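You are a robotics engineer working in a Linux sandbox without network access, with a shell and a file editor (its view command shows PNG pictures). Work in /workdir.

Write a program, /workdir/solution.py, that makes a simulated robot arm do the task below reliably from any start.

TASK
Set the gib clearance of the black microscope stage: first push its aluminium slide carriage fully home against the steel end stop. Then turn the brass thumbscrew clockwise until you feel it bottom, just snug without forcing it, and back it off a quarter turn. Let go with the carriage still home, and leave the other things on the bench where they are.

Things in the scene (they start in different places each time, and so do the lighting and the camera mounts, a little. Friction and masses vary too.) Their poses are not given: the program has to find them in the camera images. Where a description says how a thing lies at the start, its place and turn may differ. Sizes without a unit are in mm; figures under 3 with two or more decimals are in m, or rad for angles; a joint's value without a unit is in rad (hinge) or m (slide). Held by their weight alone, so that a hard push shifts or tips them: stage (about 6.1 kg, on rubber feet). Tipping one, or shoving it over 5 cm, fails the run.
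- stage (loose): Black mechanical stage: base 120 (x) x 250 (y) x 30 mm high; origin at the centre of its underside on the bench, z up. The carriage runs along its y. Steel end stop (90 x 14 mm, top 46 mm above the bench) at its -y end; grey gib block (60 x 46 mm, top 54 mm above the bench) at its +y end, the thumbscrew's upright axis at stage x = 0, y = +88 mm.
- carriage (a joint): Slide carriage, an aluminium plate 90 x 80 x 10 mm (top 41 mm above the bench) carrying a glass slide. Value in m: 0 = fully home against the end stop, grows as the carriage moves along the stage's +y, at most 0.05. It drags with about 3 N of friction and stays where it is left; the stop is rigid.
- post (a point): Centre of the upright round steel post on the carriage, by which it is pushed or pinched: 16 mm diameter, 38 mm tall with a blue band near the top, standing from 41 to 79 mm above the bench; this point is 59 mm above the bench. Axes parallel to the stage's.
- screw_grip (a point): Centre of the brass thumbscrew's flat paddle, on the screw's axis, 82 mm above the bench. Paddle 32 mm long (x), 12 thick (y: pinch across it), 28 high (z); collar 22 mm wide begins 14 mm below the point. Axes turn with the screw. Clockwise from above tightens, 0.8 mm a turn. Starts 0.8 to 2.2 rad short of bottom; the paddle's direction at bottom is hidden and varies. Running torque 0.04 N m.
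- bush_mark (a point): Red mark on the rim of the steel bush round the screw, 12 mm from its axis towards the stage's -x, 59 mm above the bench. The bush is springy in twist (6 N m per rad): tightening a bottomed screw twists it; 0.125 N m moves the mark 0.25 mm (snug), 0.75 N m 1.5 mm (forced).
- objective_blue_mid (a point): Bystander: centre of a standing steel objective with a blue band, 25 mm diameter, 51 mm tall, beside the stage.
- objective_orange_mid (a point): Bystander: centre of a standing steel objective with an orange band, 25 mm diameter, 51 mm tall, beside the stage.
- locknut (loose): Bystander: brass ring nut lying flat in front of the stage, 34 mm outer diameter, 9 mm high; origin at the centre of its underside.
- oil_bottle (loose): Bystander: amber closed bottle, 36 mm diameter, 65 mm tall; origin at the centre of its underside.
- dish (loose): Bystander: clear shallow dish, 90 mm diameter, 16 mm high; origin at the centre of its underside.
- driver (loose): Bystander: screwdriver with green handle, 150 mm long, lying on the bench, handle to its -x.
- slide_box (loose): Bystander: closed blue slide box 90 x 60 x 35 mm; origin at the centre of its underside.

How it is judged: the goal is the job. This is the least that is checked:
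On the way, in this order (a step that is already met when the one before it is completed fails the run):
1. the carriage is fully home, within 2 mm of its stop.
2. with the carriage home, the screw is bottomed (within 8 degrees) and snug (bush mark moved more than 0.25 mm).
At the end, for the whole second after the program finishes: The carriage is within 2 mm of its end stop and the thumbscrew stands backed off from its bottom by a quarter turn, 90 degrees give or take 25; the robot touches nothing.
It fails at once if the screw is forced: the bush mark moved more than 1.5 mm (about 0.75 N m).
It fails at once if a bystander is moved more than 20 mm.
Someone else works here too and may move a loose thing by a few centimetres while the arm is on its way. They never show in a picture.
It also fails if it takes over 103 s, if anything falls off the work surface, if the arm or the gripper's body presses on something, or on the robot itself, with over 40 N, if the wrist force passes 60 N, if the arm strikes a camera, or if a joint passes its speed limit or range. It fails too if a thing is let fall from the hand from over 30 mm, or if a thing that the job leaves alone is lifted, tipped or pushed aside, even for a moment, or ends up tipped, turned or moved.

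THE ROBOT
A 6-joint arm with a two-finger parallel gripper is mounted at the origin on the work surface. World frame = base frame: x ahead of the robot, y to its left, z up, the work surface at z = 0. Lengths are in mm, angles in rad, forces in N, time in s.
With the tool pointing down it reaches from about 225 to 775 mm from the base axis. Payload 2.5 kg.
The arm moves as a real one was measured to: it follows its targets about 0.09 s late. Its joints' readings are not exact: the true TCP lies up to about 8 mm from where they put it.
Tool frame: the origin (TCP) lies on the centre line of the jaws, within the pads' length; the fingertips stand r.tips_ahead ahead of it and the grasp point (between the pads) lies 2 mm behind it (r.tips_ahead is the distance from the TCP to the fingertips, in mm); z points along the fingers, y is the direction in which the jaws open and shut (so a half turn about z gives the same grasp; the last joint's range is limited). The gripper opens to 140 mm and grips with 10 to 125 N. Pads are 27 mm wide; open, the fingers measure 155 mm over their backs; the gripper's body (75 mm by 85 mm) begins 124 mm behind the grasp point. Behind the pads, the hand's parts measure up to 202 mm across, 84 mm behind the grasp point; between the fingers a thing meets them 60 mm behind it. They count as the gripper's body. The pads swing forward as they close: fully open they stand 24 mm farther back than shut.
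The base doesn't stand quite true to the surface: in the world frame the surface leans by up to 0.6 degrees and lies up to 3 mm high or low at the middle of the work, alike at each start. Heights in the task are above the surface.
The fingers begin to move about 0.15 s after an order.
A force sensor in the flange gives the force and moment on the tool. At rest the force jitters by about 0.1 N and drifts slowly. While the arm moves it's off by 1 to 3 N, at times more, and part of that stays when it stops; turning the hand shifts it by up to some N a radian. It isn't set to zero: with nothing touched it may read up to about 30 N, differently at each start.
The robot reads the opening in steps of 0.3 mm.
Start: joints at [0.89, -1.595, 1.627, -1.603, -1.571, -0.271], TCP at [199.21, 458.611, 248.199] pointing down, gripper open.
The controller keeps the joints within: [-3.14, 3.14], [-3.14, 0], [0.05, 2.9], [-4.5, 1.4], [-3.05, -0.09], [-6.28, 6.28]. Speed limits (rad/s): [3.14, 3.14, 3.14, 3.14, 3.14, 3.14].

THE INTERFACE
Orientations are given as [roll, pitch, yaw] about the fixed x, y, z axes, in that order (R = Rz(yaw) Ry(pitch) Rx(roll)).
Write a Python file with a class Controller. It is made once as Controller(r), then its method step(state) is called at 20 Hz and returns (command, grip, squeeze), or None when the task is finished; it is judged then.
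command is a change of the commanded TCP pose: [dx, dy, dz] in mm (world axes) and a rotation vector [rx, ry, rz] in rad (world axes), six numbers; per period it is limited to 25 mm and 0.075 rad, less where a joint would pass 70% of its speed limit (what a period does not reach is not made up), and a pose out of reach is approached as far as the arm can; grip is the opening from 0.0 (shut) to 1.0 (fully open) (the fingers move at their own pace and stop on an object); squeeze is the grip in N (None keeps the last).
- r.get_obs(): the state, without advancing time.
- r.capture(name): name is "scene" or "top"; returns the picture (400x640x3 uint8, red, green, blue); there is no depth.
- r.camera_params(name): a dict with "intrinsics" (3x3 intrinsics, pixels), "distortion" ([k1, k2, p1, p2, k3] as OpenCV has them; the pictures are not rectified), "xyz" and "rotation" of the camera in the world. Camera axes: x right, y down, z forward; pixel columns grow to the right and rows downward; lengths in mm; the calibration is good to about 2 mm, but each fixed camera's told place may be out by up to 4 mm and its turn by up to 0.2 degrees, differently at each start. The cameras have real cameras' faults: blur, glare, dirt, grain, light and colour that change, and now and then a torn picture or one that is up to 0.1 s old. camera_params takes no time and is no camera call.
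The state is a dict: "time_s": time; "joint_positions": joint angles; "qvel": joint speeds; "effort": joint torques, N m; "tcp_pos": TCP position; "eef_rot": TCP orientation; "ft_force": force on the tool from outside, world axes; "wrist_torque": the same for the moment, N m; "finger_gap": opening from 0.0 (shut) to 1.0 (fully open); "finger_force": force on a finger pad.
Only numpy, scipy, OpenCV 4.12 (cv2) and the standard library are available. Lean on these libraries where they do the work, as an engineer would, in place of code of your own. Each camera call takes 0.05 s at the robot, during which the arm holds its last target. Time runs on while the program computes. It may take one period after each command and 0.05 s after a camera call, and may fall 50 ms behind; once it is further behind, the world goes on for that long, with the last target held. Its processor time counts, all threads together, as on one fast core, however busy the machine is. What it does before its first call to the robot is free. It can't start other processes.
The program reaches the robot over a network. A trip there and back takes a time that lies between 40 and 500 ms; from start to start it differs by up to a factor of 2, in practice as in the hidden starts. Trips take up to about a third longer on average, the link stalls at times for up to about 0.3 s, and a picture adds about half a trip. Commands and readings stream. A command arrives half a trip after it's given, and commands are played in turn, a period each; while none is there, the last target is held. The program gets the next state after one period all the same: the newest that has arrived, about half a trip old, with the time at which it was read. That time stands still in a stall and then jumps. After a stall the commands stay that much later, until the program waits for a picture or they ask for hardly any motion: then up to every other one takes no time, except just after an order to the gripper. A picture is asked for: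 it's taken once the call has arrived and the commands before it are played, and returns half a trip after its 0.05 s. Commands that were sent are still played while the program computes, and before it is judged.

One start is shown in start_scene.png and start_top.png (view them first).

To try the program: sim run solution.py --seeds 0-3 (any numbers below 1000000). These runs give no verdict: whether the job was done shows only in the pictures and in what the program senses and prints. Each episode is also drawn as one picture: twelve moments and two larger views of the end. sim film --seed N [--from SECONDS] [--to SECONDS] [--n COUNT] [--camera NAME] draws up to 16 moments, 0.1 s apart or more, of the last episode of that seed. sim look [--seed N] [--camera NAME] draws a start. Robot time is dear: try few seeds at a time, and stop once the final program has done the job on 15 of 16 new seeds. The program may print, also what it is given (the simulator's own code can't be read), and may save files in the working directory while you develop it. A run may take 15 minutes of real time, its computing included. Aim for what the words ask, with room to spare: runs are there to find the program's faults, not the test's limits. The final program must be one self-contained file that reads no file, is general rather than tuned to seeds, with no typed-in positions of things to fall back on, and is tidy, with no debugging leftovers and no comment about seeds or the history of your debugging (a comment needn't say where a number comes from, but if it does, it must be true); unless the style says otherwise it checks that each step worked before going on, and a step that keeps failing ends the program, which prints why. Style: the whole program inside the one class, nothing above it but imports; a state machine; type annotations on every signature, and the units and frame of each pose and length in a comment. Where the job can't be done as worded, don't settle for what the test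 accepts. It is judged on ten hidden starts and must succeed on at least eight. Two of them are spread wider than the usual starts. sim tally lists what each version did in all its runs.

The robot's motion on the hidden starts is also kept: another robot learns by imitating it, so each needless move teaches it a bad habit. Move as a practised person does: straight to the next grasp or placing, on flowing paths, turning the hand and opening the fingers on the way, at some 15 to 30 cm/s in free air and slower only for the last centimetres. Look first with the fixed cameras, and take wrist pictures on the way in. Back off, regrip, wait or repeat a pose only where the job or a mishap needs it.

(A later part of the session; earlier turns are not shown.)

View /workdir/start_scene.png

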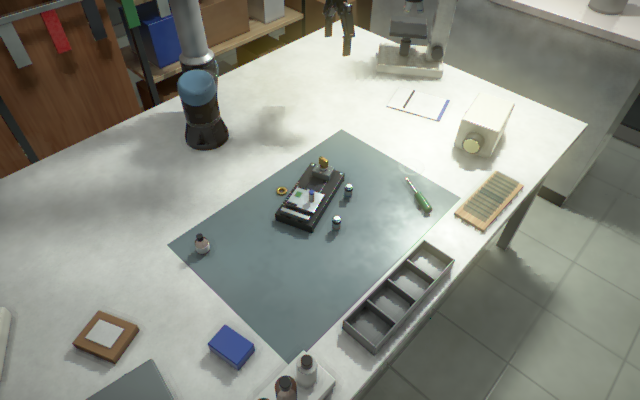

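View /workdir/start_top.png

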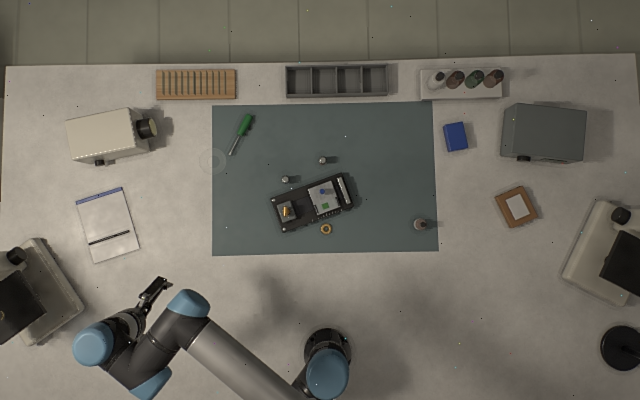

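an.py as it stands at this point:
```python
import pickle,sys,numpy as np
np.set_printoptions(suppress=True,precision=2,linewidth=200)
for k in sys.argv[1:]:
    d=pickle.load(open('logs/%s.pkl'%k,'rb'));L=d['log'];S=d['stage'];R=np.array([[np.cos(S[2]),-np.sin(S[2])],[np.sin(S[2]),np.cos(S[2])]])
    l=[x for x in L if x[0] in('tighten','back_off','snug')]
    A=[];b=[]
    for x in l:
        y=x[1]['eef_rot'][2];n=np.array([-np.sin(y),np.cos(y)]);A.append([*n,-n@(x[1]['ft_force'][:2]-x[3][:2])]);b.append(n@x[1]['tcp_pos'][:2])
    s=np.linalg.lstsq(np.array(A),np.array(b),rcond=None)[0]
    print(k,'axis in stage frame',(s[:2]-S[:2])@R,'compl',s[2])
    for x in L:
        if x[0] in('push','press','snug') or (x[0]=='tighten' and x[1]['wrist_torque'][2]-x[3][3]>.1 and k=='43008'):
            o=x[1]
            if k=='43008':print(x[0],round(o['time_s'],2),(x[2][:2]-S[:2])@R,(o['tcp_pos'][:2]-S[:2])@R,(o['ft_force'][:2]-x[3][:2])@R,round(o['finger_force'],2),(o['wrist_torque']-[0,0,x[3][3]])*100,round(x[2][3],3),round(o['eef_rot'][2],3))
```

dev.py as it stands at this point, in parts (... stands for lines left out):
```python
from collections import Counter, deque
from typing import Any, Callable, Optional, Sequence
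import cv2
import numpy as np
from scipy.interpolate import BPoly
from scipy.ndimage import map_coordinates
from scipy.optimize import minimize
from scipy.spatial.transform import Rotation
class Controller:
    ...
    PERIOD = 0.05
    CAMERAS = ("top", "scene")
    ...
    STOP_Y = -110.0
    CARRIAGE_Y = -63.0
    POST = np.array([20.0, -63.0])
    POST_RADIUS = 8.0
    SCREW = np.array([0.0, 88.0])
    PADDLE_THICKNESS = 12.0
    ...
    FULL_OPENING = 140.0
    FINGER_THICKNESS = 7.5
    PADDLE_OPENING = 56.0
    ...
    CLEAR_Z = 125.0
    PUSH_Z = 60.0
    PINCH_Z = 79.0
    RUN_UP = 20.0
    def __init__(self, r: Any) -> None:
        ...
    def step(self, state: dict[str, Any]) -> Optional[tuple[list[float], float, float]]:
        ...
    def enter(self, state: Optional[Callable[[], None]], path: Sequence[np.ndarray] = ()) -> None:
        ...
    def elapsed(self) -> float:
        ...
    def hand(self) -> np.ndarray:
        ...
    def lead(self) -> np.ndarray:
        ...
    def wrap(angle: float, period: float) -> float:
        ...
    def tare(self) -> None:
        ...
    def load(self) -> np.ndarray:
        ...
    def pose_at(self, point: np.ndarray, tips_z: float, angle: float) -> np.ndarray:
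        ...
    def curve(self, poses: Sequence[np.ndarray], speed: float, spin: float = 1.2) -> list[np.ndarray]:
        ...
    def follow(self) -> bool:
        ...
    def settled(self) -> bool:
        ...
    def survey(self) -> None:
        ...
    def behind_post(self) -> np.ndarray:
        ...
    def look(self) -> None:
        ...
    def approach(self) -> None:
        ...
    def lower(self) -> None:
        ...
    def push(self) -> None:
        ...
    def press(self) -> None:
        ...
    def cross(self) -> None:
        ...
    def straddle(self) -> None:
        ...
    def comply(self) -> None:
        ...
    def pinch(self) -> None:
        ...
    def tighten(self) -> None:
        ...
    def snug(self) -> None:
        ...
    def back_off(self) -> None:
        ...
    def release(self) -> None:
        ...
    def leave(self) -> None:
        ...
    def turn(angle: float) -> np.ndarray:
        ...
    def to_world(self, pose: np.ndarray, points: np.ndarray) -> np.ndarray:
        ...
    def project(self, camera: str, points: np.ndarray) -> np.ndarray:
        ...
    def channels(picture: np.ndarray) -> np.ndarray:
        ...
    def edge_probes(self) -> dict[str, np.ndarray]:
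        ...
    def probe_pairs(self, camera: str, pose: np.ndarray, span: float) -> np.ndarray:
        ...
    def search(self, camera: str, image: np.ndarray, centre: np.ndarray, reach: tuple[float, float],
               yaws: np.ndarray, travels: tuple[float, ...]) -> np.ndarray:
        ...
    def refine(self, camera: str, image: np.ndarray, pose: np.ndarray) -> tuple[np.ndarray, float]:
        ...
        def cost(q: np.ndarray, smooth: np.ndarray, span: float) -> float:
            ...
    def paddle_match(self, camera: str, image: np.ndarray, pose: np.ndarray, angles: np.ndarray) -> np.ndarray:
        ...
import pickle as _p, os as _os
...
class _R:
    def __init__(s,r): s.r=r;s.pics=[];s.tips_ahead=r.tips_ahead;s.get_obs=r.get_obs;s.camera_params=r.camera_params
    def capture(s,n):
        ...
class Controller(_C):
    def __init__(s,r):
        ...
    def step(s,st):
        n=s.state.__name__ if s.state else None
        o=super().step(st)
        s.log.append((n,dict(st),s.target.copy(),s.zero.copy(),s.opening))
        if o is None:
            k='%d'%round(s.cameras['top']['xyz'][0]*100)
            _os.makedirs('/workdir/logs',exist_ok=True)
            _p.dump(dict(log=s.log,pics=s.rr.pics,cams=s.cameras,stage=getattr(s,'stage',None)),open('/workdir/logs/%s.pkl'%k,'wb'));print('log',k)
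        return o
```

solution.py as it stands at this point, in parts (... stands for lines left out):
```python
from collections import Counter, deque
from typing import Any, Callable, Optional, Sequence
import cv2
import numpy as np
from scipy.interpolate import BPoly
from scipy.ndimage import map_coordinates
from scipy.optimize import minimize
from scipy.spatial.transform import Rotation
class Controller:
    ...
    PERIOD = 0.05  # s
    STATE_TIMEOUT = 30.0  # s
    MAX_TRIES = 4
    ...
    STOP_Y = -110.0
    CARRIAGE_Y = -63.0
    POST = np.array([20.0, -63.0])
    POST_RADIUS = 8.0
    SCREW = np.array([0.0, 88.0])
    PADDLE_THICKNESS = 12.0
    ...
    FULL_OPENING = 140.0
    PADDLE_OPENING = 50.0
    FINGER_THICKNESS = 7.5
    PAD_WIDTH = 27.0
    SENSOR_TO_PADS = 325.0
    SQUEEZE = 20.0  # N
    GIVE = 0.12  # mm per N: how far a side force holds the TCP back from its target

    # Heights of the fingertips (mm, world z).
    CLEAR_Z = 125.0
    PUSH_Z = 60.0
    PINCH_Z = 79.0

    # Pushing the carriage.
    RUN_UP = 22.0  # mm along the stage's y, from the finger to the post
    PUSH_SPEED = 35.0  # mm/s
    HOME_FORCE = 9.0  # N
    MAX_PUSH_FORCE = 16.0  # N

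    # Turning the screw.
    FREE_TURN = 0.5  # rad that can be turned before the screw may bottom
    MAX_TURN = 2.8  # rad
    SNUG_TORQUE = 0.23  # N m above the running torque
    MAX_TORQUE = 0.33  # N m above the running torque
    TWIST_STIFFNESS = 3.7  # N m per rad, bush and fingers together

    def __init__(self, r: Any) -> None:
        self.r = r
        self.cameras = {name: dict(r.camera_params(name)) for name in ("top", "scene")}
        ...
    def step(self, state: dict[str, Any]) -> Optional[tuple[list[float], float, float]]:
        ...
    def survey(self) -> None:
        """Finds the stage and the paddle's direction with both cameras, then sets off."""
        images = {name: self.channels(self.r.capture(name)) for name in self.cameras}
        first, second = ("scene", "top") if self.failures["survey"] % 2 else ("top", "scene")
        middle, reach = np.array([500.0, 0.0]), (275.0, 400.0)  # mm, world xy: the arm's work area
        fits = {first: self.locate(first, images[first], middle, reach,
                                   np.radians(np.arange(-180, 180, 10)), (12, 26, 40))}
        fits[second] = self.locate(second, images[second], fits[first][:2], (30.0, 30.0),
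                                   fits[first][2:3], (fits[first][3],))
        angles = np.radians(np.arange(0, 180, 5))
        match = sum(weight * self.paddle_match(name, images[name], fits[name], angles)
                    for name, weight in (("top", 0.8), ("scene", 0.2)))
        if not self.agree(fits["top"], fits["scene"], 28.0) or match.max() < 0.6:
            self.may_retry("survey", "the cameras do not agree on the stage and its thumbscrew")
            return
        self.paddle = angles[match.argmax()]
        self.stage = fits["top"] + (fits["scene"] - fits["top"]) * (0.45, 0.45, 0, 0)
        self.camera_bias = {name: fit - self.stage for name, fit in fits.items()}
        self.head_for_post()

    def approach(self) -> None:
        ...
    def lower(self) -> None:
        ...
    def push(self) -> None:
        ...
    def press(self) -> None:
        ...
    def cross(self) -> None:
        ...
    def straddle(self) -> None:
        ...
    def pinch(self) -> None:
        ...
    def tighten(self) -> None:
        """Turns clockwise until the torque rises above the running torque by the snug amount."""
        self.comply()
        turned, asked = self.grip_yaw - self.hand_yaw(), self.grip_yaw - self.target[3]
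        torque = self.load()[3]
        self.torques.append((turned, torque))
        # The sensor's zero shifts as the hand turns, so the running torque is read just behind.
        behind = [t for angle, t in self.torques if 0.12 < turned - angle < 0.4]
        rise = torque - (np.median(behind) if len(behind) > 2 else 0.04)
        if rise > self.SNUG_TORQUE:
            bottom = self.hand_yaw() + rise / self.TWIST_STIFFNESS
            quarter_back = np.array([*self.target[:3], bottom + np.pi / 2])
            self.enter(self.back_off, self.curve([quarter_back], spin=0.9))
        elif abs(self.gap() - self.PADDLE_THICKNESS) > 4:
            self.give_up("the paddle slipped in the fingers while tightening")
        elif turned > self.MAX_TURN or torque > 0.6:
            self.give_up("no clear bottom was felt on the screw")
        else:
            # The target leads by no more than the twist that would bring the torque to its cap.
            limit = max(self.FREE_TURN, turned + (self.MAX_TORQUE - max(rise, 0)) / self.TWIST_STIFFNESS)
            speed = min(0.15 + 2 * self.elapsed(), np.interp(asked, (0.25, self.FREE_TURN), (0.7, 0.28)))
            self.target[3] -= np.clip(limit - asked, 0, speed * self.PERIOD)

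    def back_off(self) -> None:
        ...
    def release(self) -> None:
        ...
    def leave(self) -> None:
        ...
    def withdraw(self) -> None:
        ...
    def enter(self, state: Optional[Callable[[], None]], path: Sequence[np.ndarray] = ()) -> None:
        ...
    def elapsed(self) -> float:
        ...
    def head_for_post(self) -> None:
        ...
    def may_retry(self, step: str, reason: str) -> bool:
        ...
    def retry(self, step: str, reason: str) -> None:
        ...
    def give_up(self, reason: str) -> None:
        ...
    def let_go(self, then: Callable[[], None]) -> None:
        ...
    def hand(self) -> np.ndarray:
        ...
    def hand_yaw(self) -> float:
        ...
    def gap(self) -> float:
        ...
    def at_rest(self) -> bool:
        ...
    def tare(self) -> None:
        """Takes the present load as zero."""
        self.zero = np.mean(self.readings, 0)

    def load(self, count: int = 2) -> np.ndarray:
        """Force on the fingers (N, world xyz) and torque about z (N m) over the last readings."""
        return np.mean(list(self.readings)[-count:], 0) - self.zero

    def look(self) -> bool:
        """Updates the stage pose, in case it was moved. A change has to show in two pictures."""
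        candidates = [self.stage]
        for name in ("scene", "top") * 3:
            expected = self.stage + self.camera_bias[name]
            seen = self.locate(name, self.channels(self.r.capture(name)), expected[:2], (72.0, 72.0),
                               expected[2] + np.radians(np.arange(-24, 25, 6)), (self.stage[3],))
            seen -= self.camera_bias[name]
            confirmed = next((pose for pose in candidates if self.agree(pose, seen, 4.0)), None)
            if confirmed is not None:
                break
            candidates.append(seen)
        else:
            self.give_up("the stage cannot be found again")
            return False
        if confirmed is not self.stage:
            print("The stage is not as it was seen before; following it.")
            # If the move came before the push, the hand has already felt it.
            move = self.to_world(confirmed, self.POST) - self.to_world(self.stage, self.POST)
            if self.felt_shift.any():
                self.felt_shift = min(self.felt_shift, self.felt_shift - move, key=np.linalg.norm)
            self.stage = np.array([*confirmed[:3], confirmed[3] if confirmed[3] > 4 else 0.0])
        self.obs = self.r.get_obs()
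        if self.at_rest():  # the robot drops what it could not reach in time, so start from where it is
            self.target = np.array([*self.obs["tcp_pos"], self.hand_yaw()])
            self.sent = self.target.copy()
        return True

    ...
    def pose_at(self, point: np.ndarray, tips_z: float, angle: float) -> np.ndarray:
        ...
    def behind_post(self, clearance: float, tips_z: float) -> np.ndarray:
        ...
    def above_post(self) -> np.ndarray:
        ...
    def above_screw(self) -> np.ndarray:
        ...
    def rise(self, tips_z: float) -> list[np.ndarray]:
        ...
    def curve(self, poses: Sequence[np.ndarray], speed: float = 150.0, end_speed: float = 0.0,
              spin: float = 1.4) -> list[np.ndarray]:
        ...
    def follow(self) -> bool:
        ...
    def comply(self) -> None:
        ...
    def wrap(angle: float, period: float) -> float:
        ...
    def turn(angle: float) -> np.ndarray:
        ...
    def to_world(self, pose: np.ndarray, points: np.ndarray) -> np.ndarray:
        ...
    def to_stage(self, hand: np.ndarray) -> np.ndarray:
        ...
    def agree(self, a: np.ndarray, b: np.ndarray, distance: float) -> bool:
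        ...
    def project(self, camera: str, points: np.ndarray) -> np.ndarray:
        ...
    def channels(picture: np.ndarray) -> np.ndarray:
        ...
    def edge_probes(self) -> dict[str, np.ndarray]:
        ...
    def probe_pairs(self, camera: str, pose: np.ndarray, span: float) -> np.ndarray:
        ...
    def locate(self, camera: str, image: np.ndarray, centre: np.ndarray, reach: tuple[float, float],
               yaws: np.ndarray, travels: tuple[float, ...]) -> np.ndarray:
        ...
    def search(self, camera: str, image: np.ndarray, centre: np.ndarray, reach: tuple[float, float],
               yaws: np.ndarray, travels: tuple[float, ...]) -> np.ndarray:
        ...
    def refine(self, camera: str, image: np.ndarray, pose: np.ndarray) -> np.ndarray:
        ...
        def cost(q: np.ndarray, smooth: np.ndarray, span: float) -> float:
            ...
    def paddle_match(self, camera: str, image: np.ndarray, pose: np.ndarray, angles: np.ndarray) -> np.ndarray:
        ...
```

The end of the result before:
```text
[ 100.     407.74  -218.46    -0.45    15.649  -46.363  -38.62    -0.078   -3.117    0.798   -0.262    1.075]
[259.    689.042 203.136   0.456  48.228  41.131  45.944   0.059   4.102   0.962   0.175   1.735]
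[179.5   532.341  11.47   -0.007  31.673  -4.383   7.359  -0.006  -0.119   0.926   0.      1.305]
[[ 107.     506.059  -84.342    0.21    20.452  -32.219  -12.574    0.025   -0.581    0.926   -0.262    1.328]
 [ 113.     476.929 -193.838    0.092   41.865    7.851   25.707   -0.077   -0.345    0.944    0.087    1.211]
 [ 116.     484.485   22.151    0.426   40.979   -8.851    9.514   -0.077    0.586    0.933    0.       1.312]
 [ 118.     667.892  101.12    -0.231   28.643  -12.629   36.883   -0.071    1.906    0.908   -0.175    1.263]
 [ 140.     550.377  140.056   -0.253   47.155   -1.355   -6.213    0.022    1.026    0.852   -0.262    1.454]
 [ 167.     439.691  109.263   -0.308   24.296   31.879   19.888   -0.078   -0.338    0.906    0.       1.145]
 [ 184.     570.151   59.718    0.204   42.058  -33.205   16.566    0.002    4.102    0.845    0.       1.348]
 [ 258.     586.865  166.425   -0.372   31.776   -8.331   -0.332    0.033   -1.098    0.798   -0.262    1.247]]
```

```bash
cd /workdir; sed -i 's/FREE_TURN = 0.5 /FREE_TURN = 0.4 /; s/(0.25, self.FREE_TURN)/(0.2, self.FREE_TURN)/; s/(("top", 0.8), ("scene", 0.2))/(("top", 0.85), ("scene", 0.15))/' solution.py
sed -i "s/stage=getattr(s,'stage',None))/stage=s.stage+[*s.felt_shift,0,0],shift=s.felt_shift,bias=s.camera_bias,paddle=s.paddle)/" wrap.txt
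cat > probe.txt <<'E'
    def leave(s):
        if s.follow() and s.at_rest():
            s.opening=0;s.enter(s.pr0,s.curve([np.array([*s.target[:2],108+17,s.target[3]])],60))
    def pr0(s):
        if s.follow() and s.at_rest(): s.tare();s.enter(s.pr1)
    def pr1(s):
        if s.load(1)[2]>3: print('paddle top felt at',s.hand()[2]-17,'at',s.hand()[:2]);s.enter(None)
        else: s.target[2]-=.15
E
cat > an.py <<'E'
import pickle,sys,numpy as np
np.set_printoptions(suppress=True,precision=1,linewidth=200)
for k in sys.argv[1:]:
    d=pickle.load(open('logs/%s.pkl'%k,'rb'));L=d['log'];S=d['stage'];R=np.array([[np.cos(S[2]),-np.sin(S[2])],[np.sin(S[2]),np.cos(S[2])]])
    l=[x for x in L if x[0] in('tighten','back_off')]
    if not l: print(k,'no turn');continue
    F=lambda x:np.array([-x[1]['wrist_torque'][1],x[1]['wrist_torque'][0]])/.325-x[3][:2]
    A=[];b=[]
    for x in l:
        y=x[1]['eef_rot'][2];n=np.array([-np.sin(y),np.cos(y)]);A.append(n);b.append(n@(x[1]['tcp_pos'][:2]+.08*F(x)))
    s=np.linalg.lstsq(np.array(A),np.array(b),rcond=None)[0]
    yaw=np.unwrap([x[1]['eef_rot'][2] for x in l]);M=np.array([x[1]['wrist_torque'][2]-x[3][3] for x in l]);i=yaw.argmin()
    base=np.median(M[:i][(yaw[:i]-yaw[i]>.14)&(yaw[:i]-yaw[i]<.3)]);pk=np.convolve(M,[.5,.5]).max()
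    j=np.where(M[:i]<base+.04)[0][-1]
    end=[x for x in L if x[0]=='release'][-1][1]['eef_rot'][2]
    P=[np.linalg.norm(F(x)) for x in L if x[0] in('push','press')]
    print(k,'xy',S[:2],'shift',d['shift']@R,'axis err',(s-S[:2])@R-[0,88],'push %.0f side %.0f | turn %.2f base %.2f rise %.2f back %.0f'%(max(P),max(np.linalg.norm(F(x)) for x in l),yaw[0]-yaw[j],base,pk-base,np.degrees((end-yaw[j])%(2*np.pi))),'gap',np.array([f(x[1]['finger_gap']*140 for x in l) for f in(min,max)]))
E
cat solution.py wrap.txt probe.txt > dev.py; sim run dev.py --seeds 2-5 | tee out.txt; K=$(awk '$1=="log"{print $2}' out.txt); python3 an.py $K; python3 plot.py $K
```

View /workdir/z.png

```text
seed 2: ran (27.3 s, 0.36 s of it while the program computed)
  peaks (forces smoothed over 0.04 s; joint_speed as a share of its limit): {'wrist_N': 10.68, 'joint_speed': 0.32}
  printed:
    paddle top felt at 99.13828063459691 at [652.533  17.272]
    log 42485
seed 3: ran (24.37 s, 0.42 s of it while the program computed)
  peaks (forces smoothed over 0.04 s; joint_speed as a share of its limit): {'wrist_N': 13.98, 'joint_speed': 0.4}
  printed:
    paddle top felt at 99.99106376187578 at [445.665 102.173]
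    log 43812
seed 4: ran (25.11 s, 0.37 s of it while the program computed)
  peaks (forces smoothed over 0.04 s; joint_speed as a share of its limit): {'wrist_N': 13.4, 'joint_speed': 0.32}
  printed:
    paddle top felt at 100.00311169444713 at [554.216 127.415]
    log 41583
seed 5: ran (24.07 s, 0.47 s of it while the program computed)
  peaks (forces smoothed over 0.04 s; joint_speed as a share of its limit): {'wrist_N': 13.18, 'joint_speed': 0.28}
  printed:
    paddle top felt at 100.66024661911752 at [509.842 203.673]
    log 42404
seed 2 drawn, picture: /workdir/pics/film_16_2.png
seed 3 drawn, picture: /workdir/pics/film_16_3.png
seed 4 drawn, picture: /workdir/pics/film_16_4.png
seed 5 drawn, picture: /workdir/pics/film_16_5.png
4 run
42485 xy [618.7 -66.2] shift [-1.6 -4.9] axis err [3.5 0.6] push 11 side 7 | turn 1.60 base 0.09 rise 0.32 back 89 gap [11. 11.]
43812 xy [450.1  12.5] shift [-0.4 -0.4] axis err [3.8 0.7] push 13 side 7 | turn 1.09 base 0.07 rise 0.32 back 90 gap [11. 11.]
41583 xy [519.5  47. ] shift [5.7 0.2] axis err [2.6 1.1] push 13 side 6 | turn 1.17 base 0.06 rise 0.33 back 89 gap [10.8 11. ]
42404 xy [490.5 120.1] shift [ 0.7 -0.1] axis err [4.6 1. ] push 13 side 12 | turn 1.10 base -0.34 rise 0.41 back 88 gap [11. 11.]
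```

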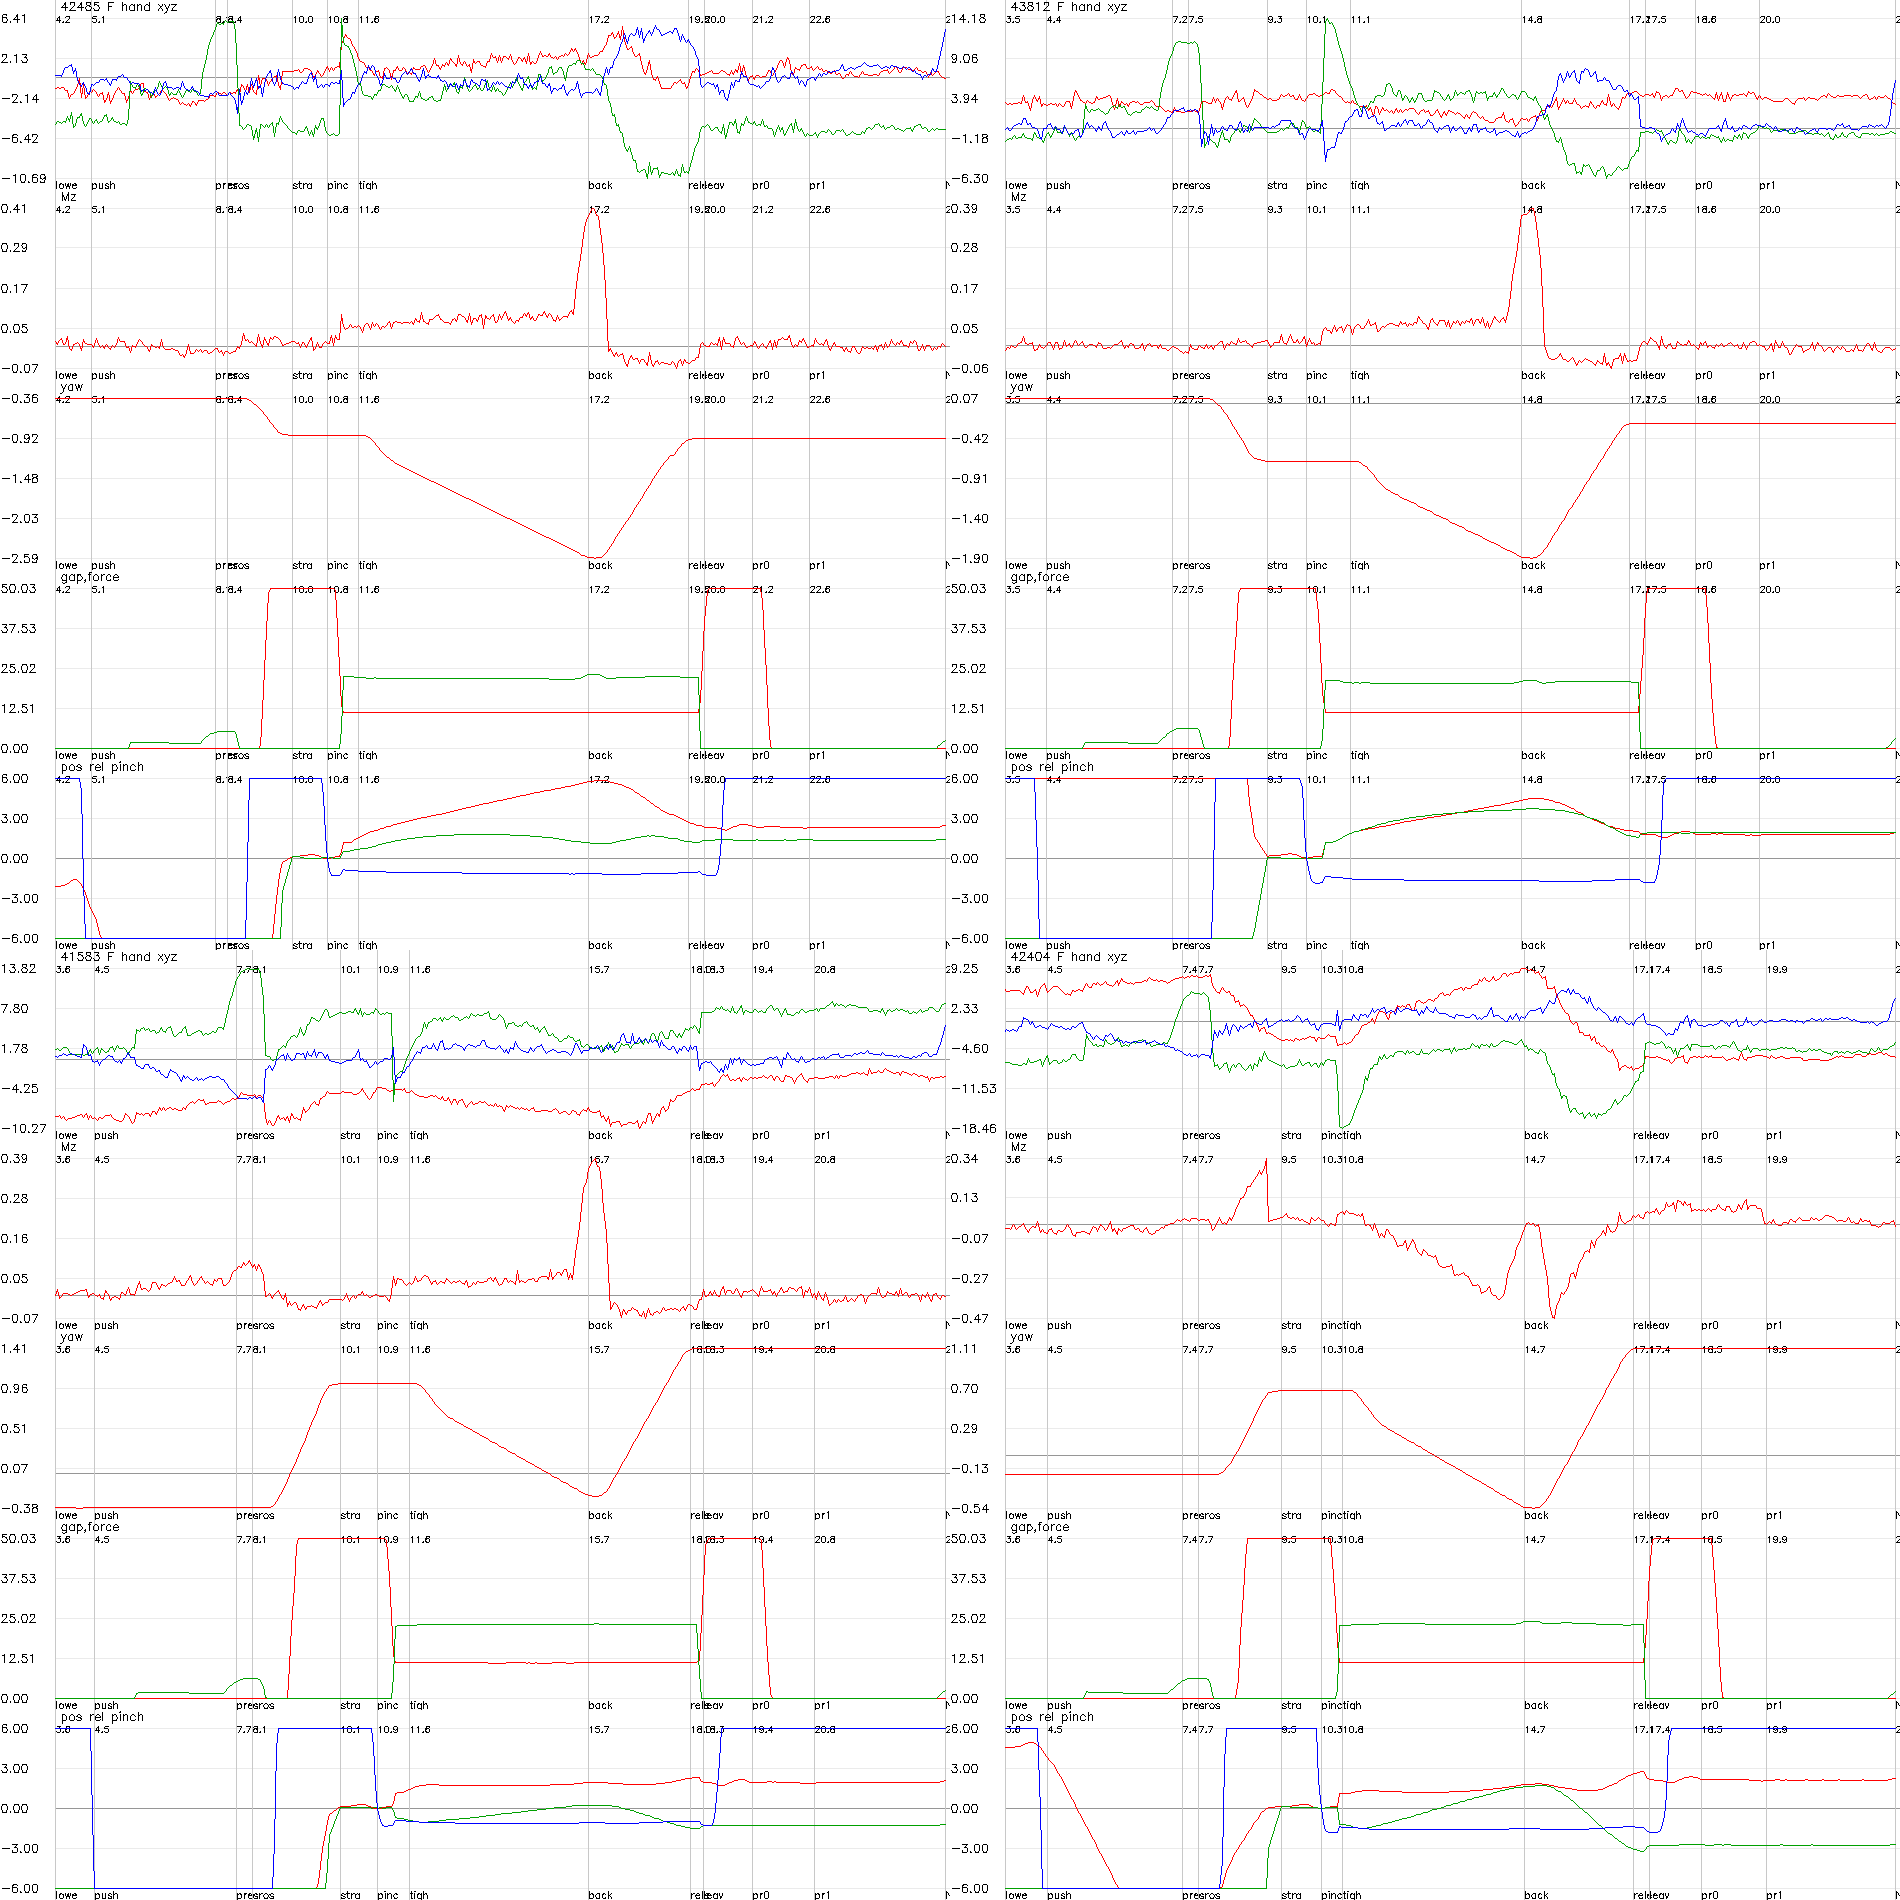

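```bash
cd /workdir; python3 - <<'E'
import pickle,numpy as np
np.set_printoptions(suppress=True,precision=2,linewidth=200)
L=pickle.load(open('logs/42404.pkl','rb'))['log']
for i,x in enumerate(L):
    if (i%4==0 and x[0] not in('push','pr1','pr0','lower')) or (x[0]=='tighten' and x[1]['time_s']>13.9):
        o=x[1];M=o['wrist_torque'];print(x[0],round(o['time_s'],2),round(o['eef_rot'][2],3),round(o['joint_positions'][5],2),o['ft_force'],np.array([-M[1],M[0]])/.325,round(M[2],3),round(o['effort'][5],3))
E
```

```text
survey 0.0 1.161 -0.27 [ 1.46 -8.88 -1.84] [ 0.52 -1.66] 0.369 0.007
approach 1.05 1.161 -0.27 [ 1.48 -9.27 -1.82] [ 0.49 -1.6 ] 0.367 0.011
approach 1.25 1.145 -0.27 [ 0.17 -8.15 -1.79] [ 0.16 -1.25] 0.387 0.176
approach 1.44 1.054 -0.24 [ 1.99 -8.47 -1.22] [ 0.34 -1.42] 0.348 0.016
approach 1.64 0.917 -0.2 [ 2.46 -8.06 -2.05] [ 0.62 -1.65] 0.359 -0.047
approach 1.84 0.778 -0.17 [ 3.11 -8.91 -1.83] [ 0.73 -1.77] 0.353 -0.018
approach 2.04 0.64 -0.13 [ 3.86 -9.33 -1.1 ] [ 0.82 -1.82] 0.317 -0.009
approach 2.25 0.496 -0.09 [ 2.41 -9.39 -1.44] [ 0.76 -1.88] 0.283 0.004
approach 2.45 0.358 -0.05 [ 3.79 -9.83 -0.89] [ 0.94 -1.81] 0.23 0.01
approach 2.64 0.226 -0.0 [  6.26 -10.33  -1.84] [ 1.73 -2.57] 0.177 -0.232
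approach 2.84 0.094 0.05 [ 4.56 -9.91 -1.55] [ 1.01 -1.94] 0.117 -0.0
approach 3.04 -0.042 0.11 [  4.77 -10.13  -1.93] [ 0.93 -2.09] 0.085 -0.029
approach 3.25 -0.164 0.17 [  5.04 -10.64  -0.73] [ 1.34 -2.48] 0.026 -0.331
press 7.47 -0.196 0.06 [ 9.87  0.45 -6.73] [6.02 9.21] 0.032 0.088
press 7.67 -0.196 0.06 [10.12  0.69 -6.64] [6.15 9.39] 0.04 0.092
cross 7.88 -0.196 0.06 [10.05  0.68 -6.69] [6.1  9.35] 0.03 0.098
cross 8.07 -0.196 0.07 [  5.54 -11.19  -2.48] [ 1.07 -2.52] -0.01 -0.063
cross 8.28 -0.152 0.06 [  5.52 -10.46  -2.37] [ 1.17 -2.45] 0.02 -0.426
cross 8.47 -0.022 -0.03 [  5.79 -10.02  -1.37] [ 1.15 -2.26] 0.05 -0.147
cross 8.68 0.155 -0.15 [ 5.58 -9.95 -2.13] [ 1.16 -2.16] 0.146 -0.004
cross 8.87 0.343 -0.29 [  5.17 -10.1   -1.89] [ 1.2  -2.11] 0.225 0.063
cross 9.07 0.55 -0.44 [ 3.97 -9.02 -1.46] [ 1.09 -1.68] 0.266 0.417
straddle 9.49 0.676 -0.54 [ 3.24 -9.61 -0.89] [ 0.77 -1.88] 0.341 -0.007
straddle 9.7 0.676 -0.54 [ 3.28 -9.58 -1.26] [ 0.8  -1.88] 0.336 -0.017
straddle 9.89 0.676 -0.54 [ 2.47 -8.8  -0.65] [ 0.72 -1.79] 0.327 0.011
straddle 10.1 0.676 -0.54 [ 3.26 -8.7  -1.53] [ 0.93 -1.81] 0.308 -0.042
straddle 10.3 0.676 -0.54 [ 3.74 -9.55 -2.88] [ 0.97 -1.87] 0.345 -0.011
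pinch 10.5 0.676 -0.54 [ 3.3  -8.02 -1.61] [ 0.85 -1.71] 0.297 -0.001
pinch 10.7 0.676 -0.54 [  3.87 -11.85   0.58] [ 2.32 -5.74] 0.357 0.009
tighten 10.89 0.675 -0.54 [  9.09 -18.21  -0.97] [  7.16 -11.15] 0.38 0.002
tighten 11.1 0.638 -0.5 [  7.87 -14.71  -0.79] [ 5.14 -7.88] 0.355 0.421
tighten 11.3 0.522 -0.39 [  5.31 -10.12  -0.1 ] [ 2.61 -3.46] 0.305 0.01
tighten 11.5 0.393 -0.26 [ 3.44 -8.5   0.21] [ 0.97 -0.38] 0.312 -0.262
tighten 11.7 0.304 -0.17 [ 4.21 -6.48  1.2 ] [0.89 1.  ] 0.24 -0.289
tighten 11.9 0.246 -0.11 [ 4.1  -7.01  0.5 ] [0.64 1.68] 0.247 0.014
tighten 12.1 0.19 -0.05 [ 4.64 -6.05  0.58] [0.67 2.12] 0.203 0.015
tighten 12.3 0.134 0.0 [ 3.49 -6.45  0.57] [0.59 1.92] 0.23 0.036
tighten 12.49 0.08 0.06 [ 4.67 -6.2   0.72] [0.84 2.13] 0.152 0.056
tighten 12.7 0.022 0.12 [ 4.8  -6.77  0.4 ] [0.93 2.05] 0.149 0.028
tighten 12.89 -0.032 0.17 [ 5.38 -6.6   0.2 ] [1.24 2.16] 0.098 0.047
tighten 13.1 -0.09 0.23 [ 4.99 -6.65 -0.42] [1.33 1.87] 0.096 -0.137
tighten 13.3 -0.144 0.28 [ 5.9  -7.24 -0.21] [1.6  1.85] 0.051 0.019
tighten 13.5 -0.2 0.34 [ 5.63 -7.24 -0.51] [1.7  1.98] 0.045 0.021
tighten 13.7 -0.256 0.4 [ 6.11 -7.13 -0.97] [1.95 2.05] 0.004 0.024
tighten 13.89 -0.31 0.45 [ 6.46 -7.5  -0.31] [2.2 2. ] -0.025 0.014
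tighten 13.95 -0.326 0.47 [ 6.12 -7.97  0.41] [1.9  1.78] -0.005 0.006
tighten 14.0 -0.34 0.48 [ 6.54 -7.65  1.09] [2.06 1.99] -0.041 0.047
tighten 14.05 -0.354 0.49 [ 6.66 -8.34 -0.37] [2.14 1.69] -0.053 0.018
tighten 14.09 -0.366 0.51 [ 6.07 -8.23 -0.3 ] [2.13 1.73] -0.054 0.012
tighten 14.15 -0.382 0.52 [ 6.21 -7.9  -0.24] [2.19 1.82] -0.071 0.02
tighten 14.2 -0.396 0.54 [ 6.67 -7.81 -0.61] [2.3  1.74] -0.068 0.014
tighten 14.25 -0.41 0.55 [ 7.17 -7.88 -0.85] [2.35 1.7 ] -0.054 0.042
tighten 14.3 -0.424 0.56 [ 7.18 -8.12 -1.35] [2.51 1.44] -0.017 0.09
tighten 14.35 -0.438 0.58 [ 6.57 -7.96 -1.24] [2.43 1.43] 0.053 0.172
tighten 14.4 -0.452 0.59 [ 6.82 -8.52 -0.16] [2.36 1.23] 0.1 0.177
tighten 14.44 -0.464 0.6 [ 6.54 -8.62 -0.99] [2.4  1.08] 0.116 0.205
tighten 14.5 -0.48 0.62 [ 6.62 -8.92 -0.41] [2.54 0.93] 0.134 0.256
tighten 14.54 -0.492 0.63 [ 6.51 -8.97  0.07] [2.58 0.89] 0.189 0.335
tighten 14.6 -0.508 0.65 [ 6.62 -8.68 -1.09] [2.74 0.54] 0.218 0.308
tighten 14.65 -0.521 0.66 [ 7.38 -8.93 -0.47] [2.77 0.41] 0.245 0.14
back_off 14.7 -0.532 0.67 [ 6.72 -9.95 -0.67] [2.65 0.08] 0.288 0.015
back_off 14.9 -0.541 0.68 [  5.97 -10.36   0.6 ] [ 2.   -0.35] 0.311 0.368
back_off 15.1 -0.503 0.64 [ 4.92 -9.74  0.06] [ 1.02 -0.71] 0.178 -0.301
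back_off 15.3 -0.36 0.5 [  3.06 -12.24   1.81] [-1.25 -2.63] -0.162 -0.061
back_off 15.5 -0.182 0.32 [  1.02 -15.06   4.1 ] [-3.13 -5.86] -0.038 0.052
back_off 15.7 -0.004 0.14 [  0.91 -17.31   3.37] [-3.07 -8.73] 0.056 0.03
back_off 15.89 0.168 -0.03 [  1.73 -17.72   3.45] [-1.5  -9.87] 0.113 0.047
back_off 16.09 0.346 -0.21 [  4.16 -17.2    3.08] [  0.74 -10.24] 0.166 0.032
back_off 16.3 0.533 -0.39 [  5.96 -17.1    1.23] [  2.98 -10.07] 0.241 0.01
back_off 16.49 0.704 -0.57 [  7.19 -16.57  -0.29] [ 4.88 -9.73] 0.306 0.047
back_off 16.69 0.883 -0.75 [  7.82 -15.73  -1.37] [ 6.35 -9.06] 0.303 0.019
back_off 16.9 1.05 -0.92 [  8.4  -14.72  -1.6 ] [ 7.3  -7.91] 0.318 0.674
release 17.09 1.109 -0.97 [  6.58 -13.45  -1.11] [ 5.95 -6.17] 0.343 0.235
release 17.3 1.112 -0.98 [ 1.65 -8.71 -1.4 ] [ 0.43 -1.54] 0.371 0.015
leave 17.5 1.113 -0.98 [ 1.72 -8.84 -1.93] [ 0.59 -1.69] 0.366 0.019
leave 17.7 1.113 -0.98 [ 1.57 -9.25 -3.2 ] [ 0.62 -1.69] 0.385 0.003
leave 17.89 1.113 -0.98 [  2.86 -10.21  -3.54] [ 0.85 -1.81] 0.419 0.0
leave 18.1 1.113 -0.98 [ 2.45 -8.92 -1.68] [ 0.74 -1.83] 0.403 0.021
leave 18.29 1.113 -0.98 [ 1.83 -8.86 -1.11] [ 0.69 -1.69] 0.375 -0.019
```

```bash
cd /workdir; python3 - <<'E'
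s=open('solution.py').read()
a=s.index("        torque = self.load()[3]\n");b=s.index("        if rise > self.SNUG_TORQUE:")
s=s[:a]+'''        self.torques.append((turned, self.load(1)[3]))
        rise = self.torque_rise()
'''+s[b:]
s=s.replace("elif turned > self.MAX_TURN or torque > 0.6:","elif turned > self.MAX_TURN:")
s=s.replace('''    def look(self)''','''    def torque_rise(self) -> float:
        """Torque above the running torque (N m).

        The sensor's zero shifts as the hand turns, so the running torque is extrapolated from a
        line through the readings a little behind the present angle.
        """
        angle, torque = np.array(self.torques).T
        behind = (angle > 0.04) & (angle[-1] - angle > 0.12) & (angle[-1] - angle < 0.6)
        if behind.sum() < 5 or np.ptp(angle[behind]) < 0.2:
            running = self.RUNNING_TORQUE
        else:
            running = np.polyval(np.polyfit(angle[behind], torque[behind], 1), angle[-1])
        return float(torque[-2:].mean() - running)

    def look(self)''')
s=s.replace("    SNUG_TORQUE = 0.23 ","    RUNNING_TORQUE = 0.04  # N m\n    SNUG_TORQUE = 0.23 ")
s=s.replace("PUSH_Z = 60.0","PUSH_Z = 63.0").replace("PINCH_Z = 79.0","PINCH_Z = 82.0").replace("CLEAR_Z = 125.0","CLEAR_Z = 128.0")
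open('solution.py','w').write(s)
E
cat > rp.py <<'E'
import pickle,sys,glob,numpy as np
from solution import Controller
np.set_printoptions(suppress=True,precision=2,linewidth=200)
for k in sys.argv[1:]:
    L=[x for x in pickle.load(open('logs/%s.pkl'%k,'rb'))['log'] if x[0] in('tighten','snug','back_off')]
    if not L: continue
    y=np.unwrap([x[1]['eef_rot'][2] for x in L]);n=y.argmin();C=Controller.__new__(Controller);C.torques=[];r=[]
    for x,a in zip(L[:n+1],y): C.torques.append((y[0]-a,x[1]['wrist_torque'][2]-x[3][3]));r.append(C.torque_rise())
    r=np.array(r);t=y[0]-y[:n+1];print(k,'early',np.array([r[t<.4].min(),r[t<.4].max()]),'free',np.array([f(r[(t>.45)&(t<t[-1]-.15)]) for f in(min,max)]),'peak %.2f'%r.max())
E
python3 rp.py $(ls logs | sed s/.pkl//)
```

```text
41516 early [-0.09  0.01] free [-0.02  0.03] peak 0.22
41583 early [-0.01  0.02] free [-0.01  0.02] peak 0.32
42404 early [-0.1   0.02] free [-0.05  0.01] peak 0.46
42485 early [0.01 0.03] free [-0.02  0.02] peak 0.32
43008 early [-0.01  0.01] free [-0.02  0.02] peak 0.35
43812 early [0.   0.03] free [-0.01  0.02] peak 0.31
```

```bash
cd /workdir; sed -i 's/behind.sum() < 5 or np.ptp(angle\[behind\]) < 0.2:/behind.sum() < 4 or np.ptp(angle[behind]) < 0.12:/' solution.py
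cat > f1.txt <<'E'
    def head_for_post(s):
        if not hasattr(s,'inj'): s.inj=1;print('true',s.stage);s.stage+=[30,-35,.15,0];s.pinch_z=104
        super().head_for_post()
    def look(s):
        o=super().look();print(s.obs['time_s'],s.stage,s.felt_shift);return o
E
cat > f2.txt <<'E'
    def look(s):
        o=super().look();print(s.obs['time_s'],s.stage,s.felt_shift)
        if not hasattr(s,'inj'): s.inj=1;s.stage[:2]+=s.turn(s.stage[2])@[38,0];s.pinch_z=68
        return o
E
for i in 1 2; do cat solution.py wrap.txt f$i.txt > dev.py; sim run dev.py --seeds $((i+5)); done | tee out.txt; K=$(awk '$1=="log"{print $2}' out.txt); python3 an.py $K; python3 plot.py $K
```

View /workdir/z.png

```text
seed 6: ran (27.21 s, 0.67 s of it while the program computed)
  peaks (forces smoothed over 0.04 s; joint_speed as a share of its limit): {'wrist_N': 14.5, 'joint_speed': 0.35}
  printed:
    true [520.186 -84.531  -0.109  29.534]
    The stage is not as it was seen before; following it.
    4.4333 [519.985 -84.728  -0.105  29.54 ] [0. 0.]
    10.1667 [519.985 -84.728  -0.105   0.   ] [-1.402 -1.859]
    Trying again: the fingers closed to 0 mm and do not hold the paddle squarely.
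    15.0583 [519.985 -84.728  -0.105   0.   ] [-1.402 -1.859]
    log 45209
seed 6 drawn, picture: /workdir/pics/film_17_6.png
1 run
seed 7: ran (33.35 s, 0.46 s of it while the program computed)
  peaks (forces smoothed over 0.04 s; joint_speed as a share of its limit): {'wrist_N': 12.79, 'joint_speed': 0.28}
  printed:
    3.6667 [476.784  38.602  -0.245  16.053] [0. 0.]
    Trying again: the end stop was not felt.
    The stage is not as it was seen before; following it.
    8.9667 [476.718  38.641  -0.246  16.106] [0. 0.]
    14.7833 [476.718  38.641  -0.246   0.   ] [ 1.553 -1.549]
    Trying again: the fingers closed to 19 mm and do not hold the paddle squarely.
    20.2417 [476.718  38.641  -0.246   0.   ] [ 1.553 -1.549]
    log 41238
seed 7 drawn, picture: /workdir/pics/film_18_7.png
1 run
45209 xy [518.6 -86.6] shift [-1.2 -2. ] axis err [5.7 1. ] push 13 side 11 | turn 1.41 base 0.43 rise 0.39 back 88 gap [10. 10.]
41238 xy [478.3  37.1] shift [ 1.9 -1.1] axis err [4.1 1.5] push 12 side 9 | turn 1.82 base -0.03 rise 0.32 back 89 gap [11. 11.]
```

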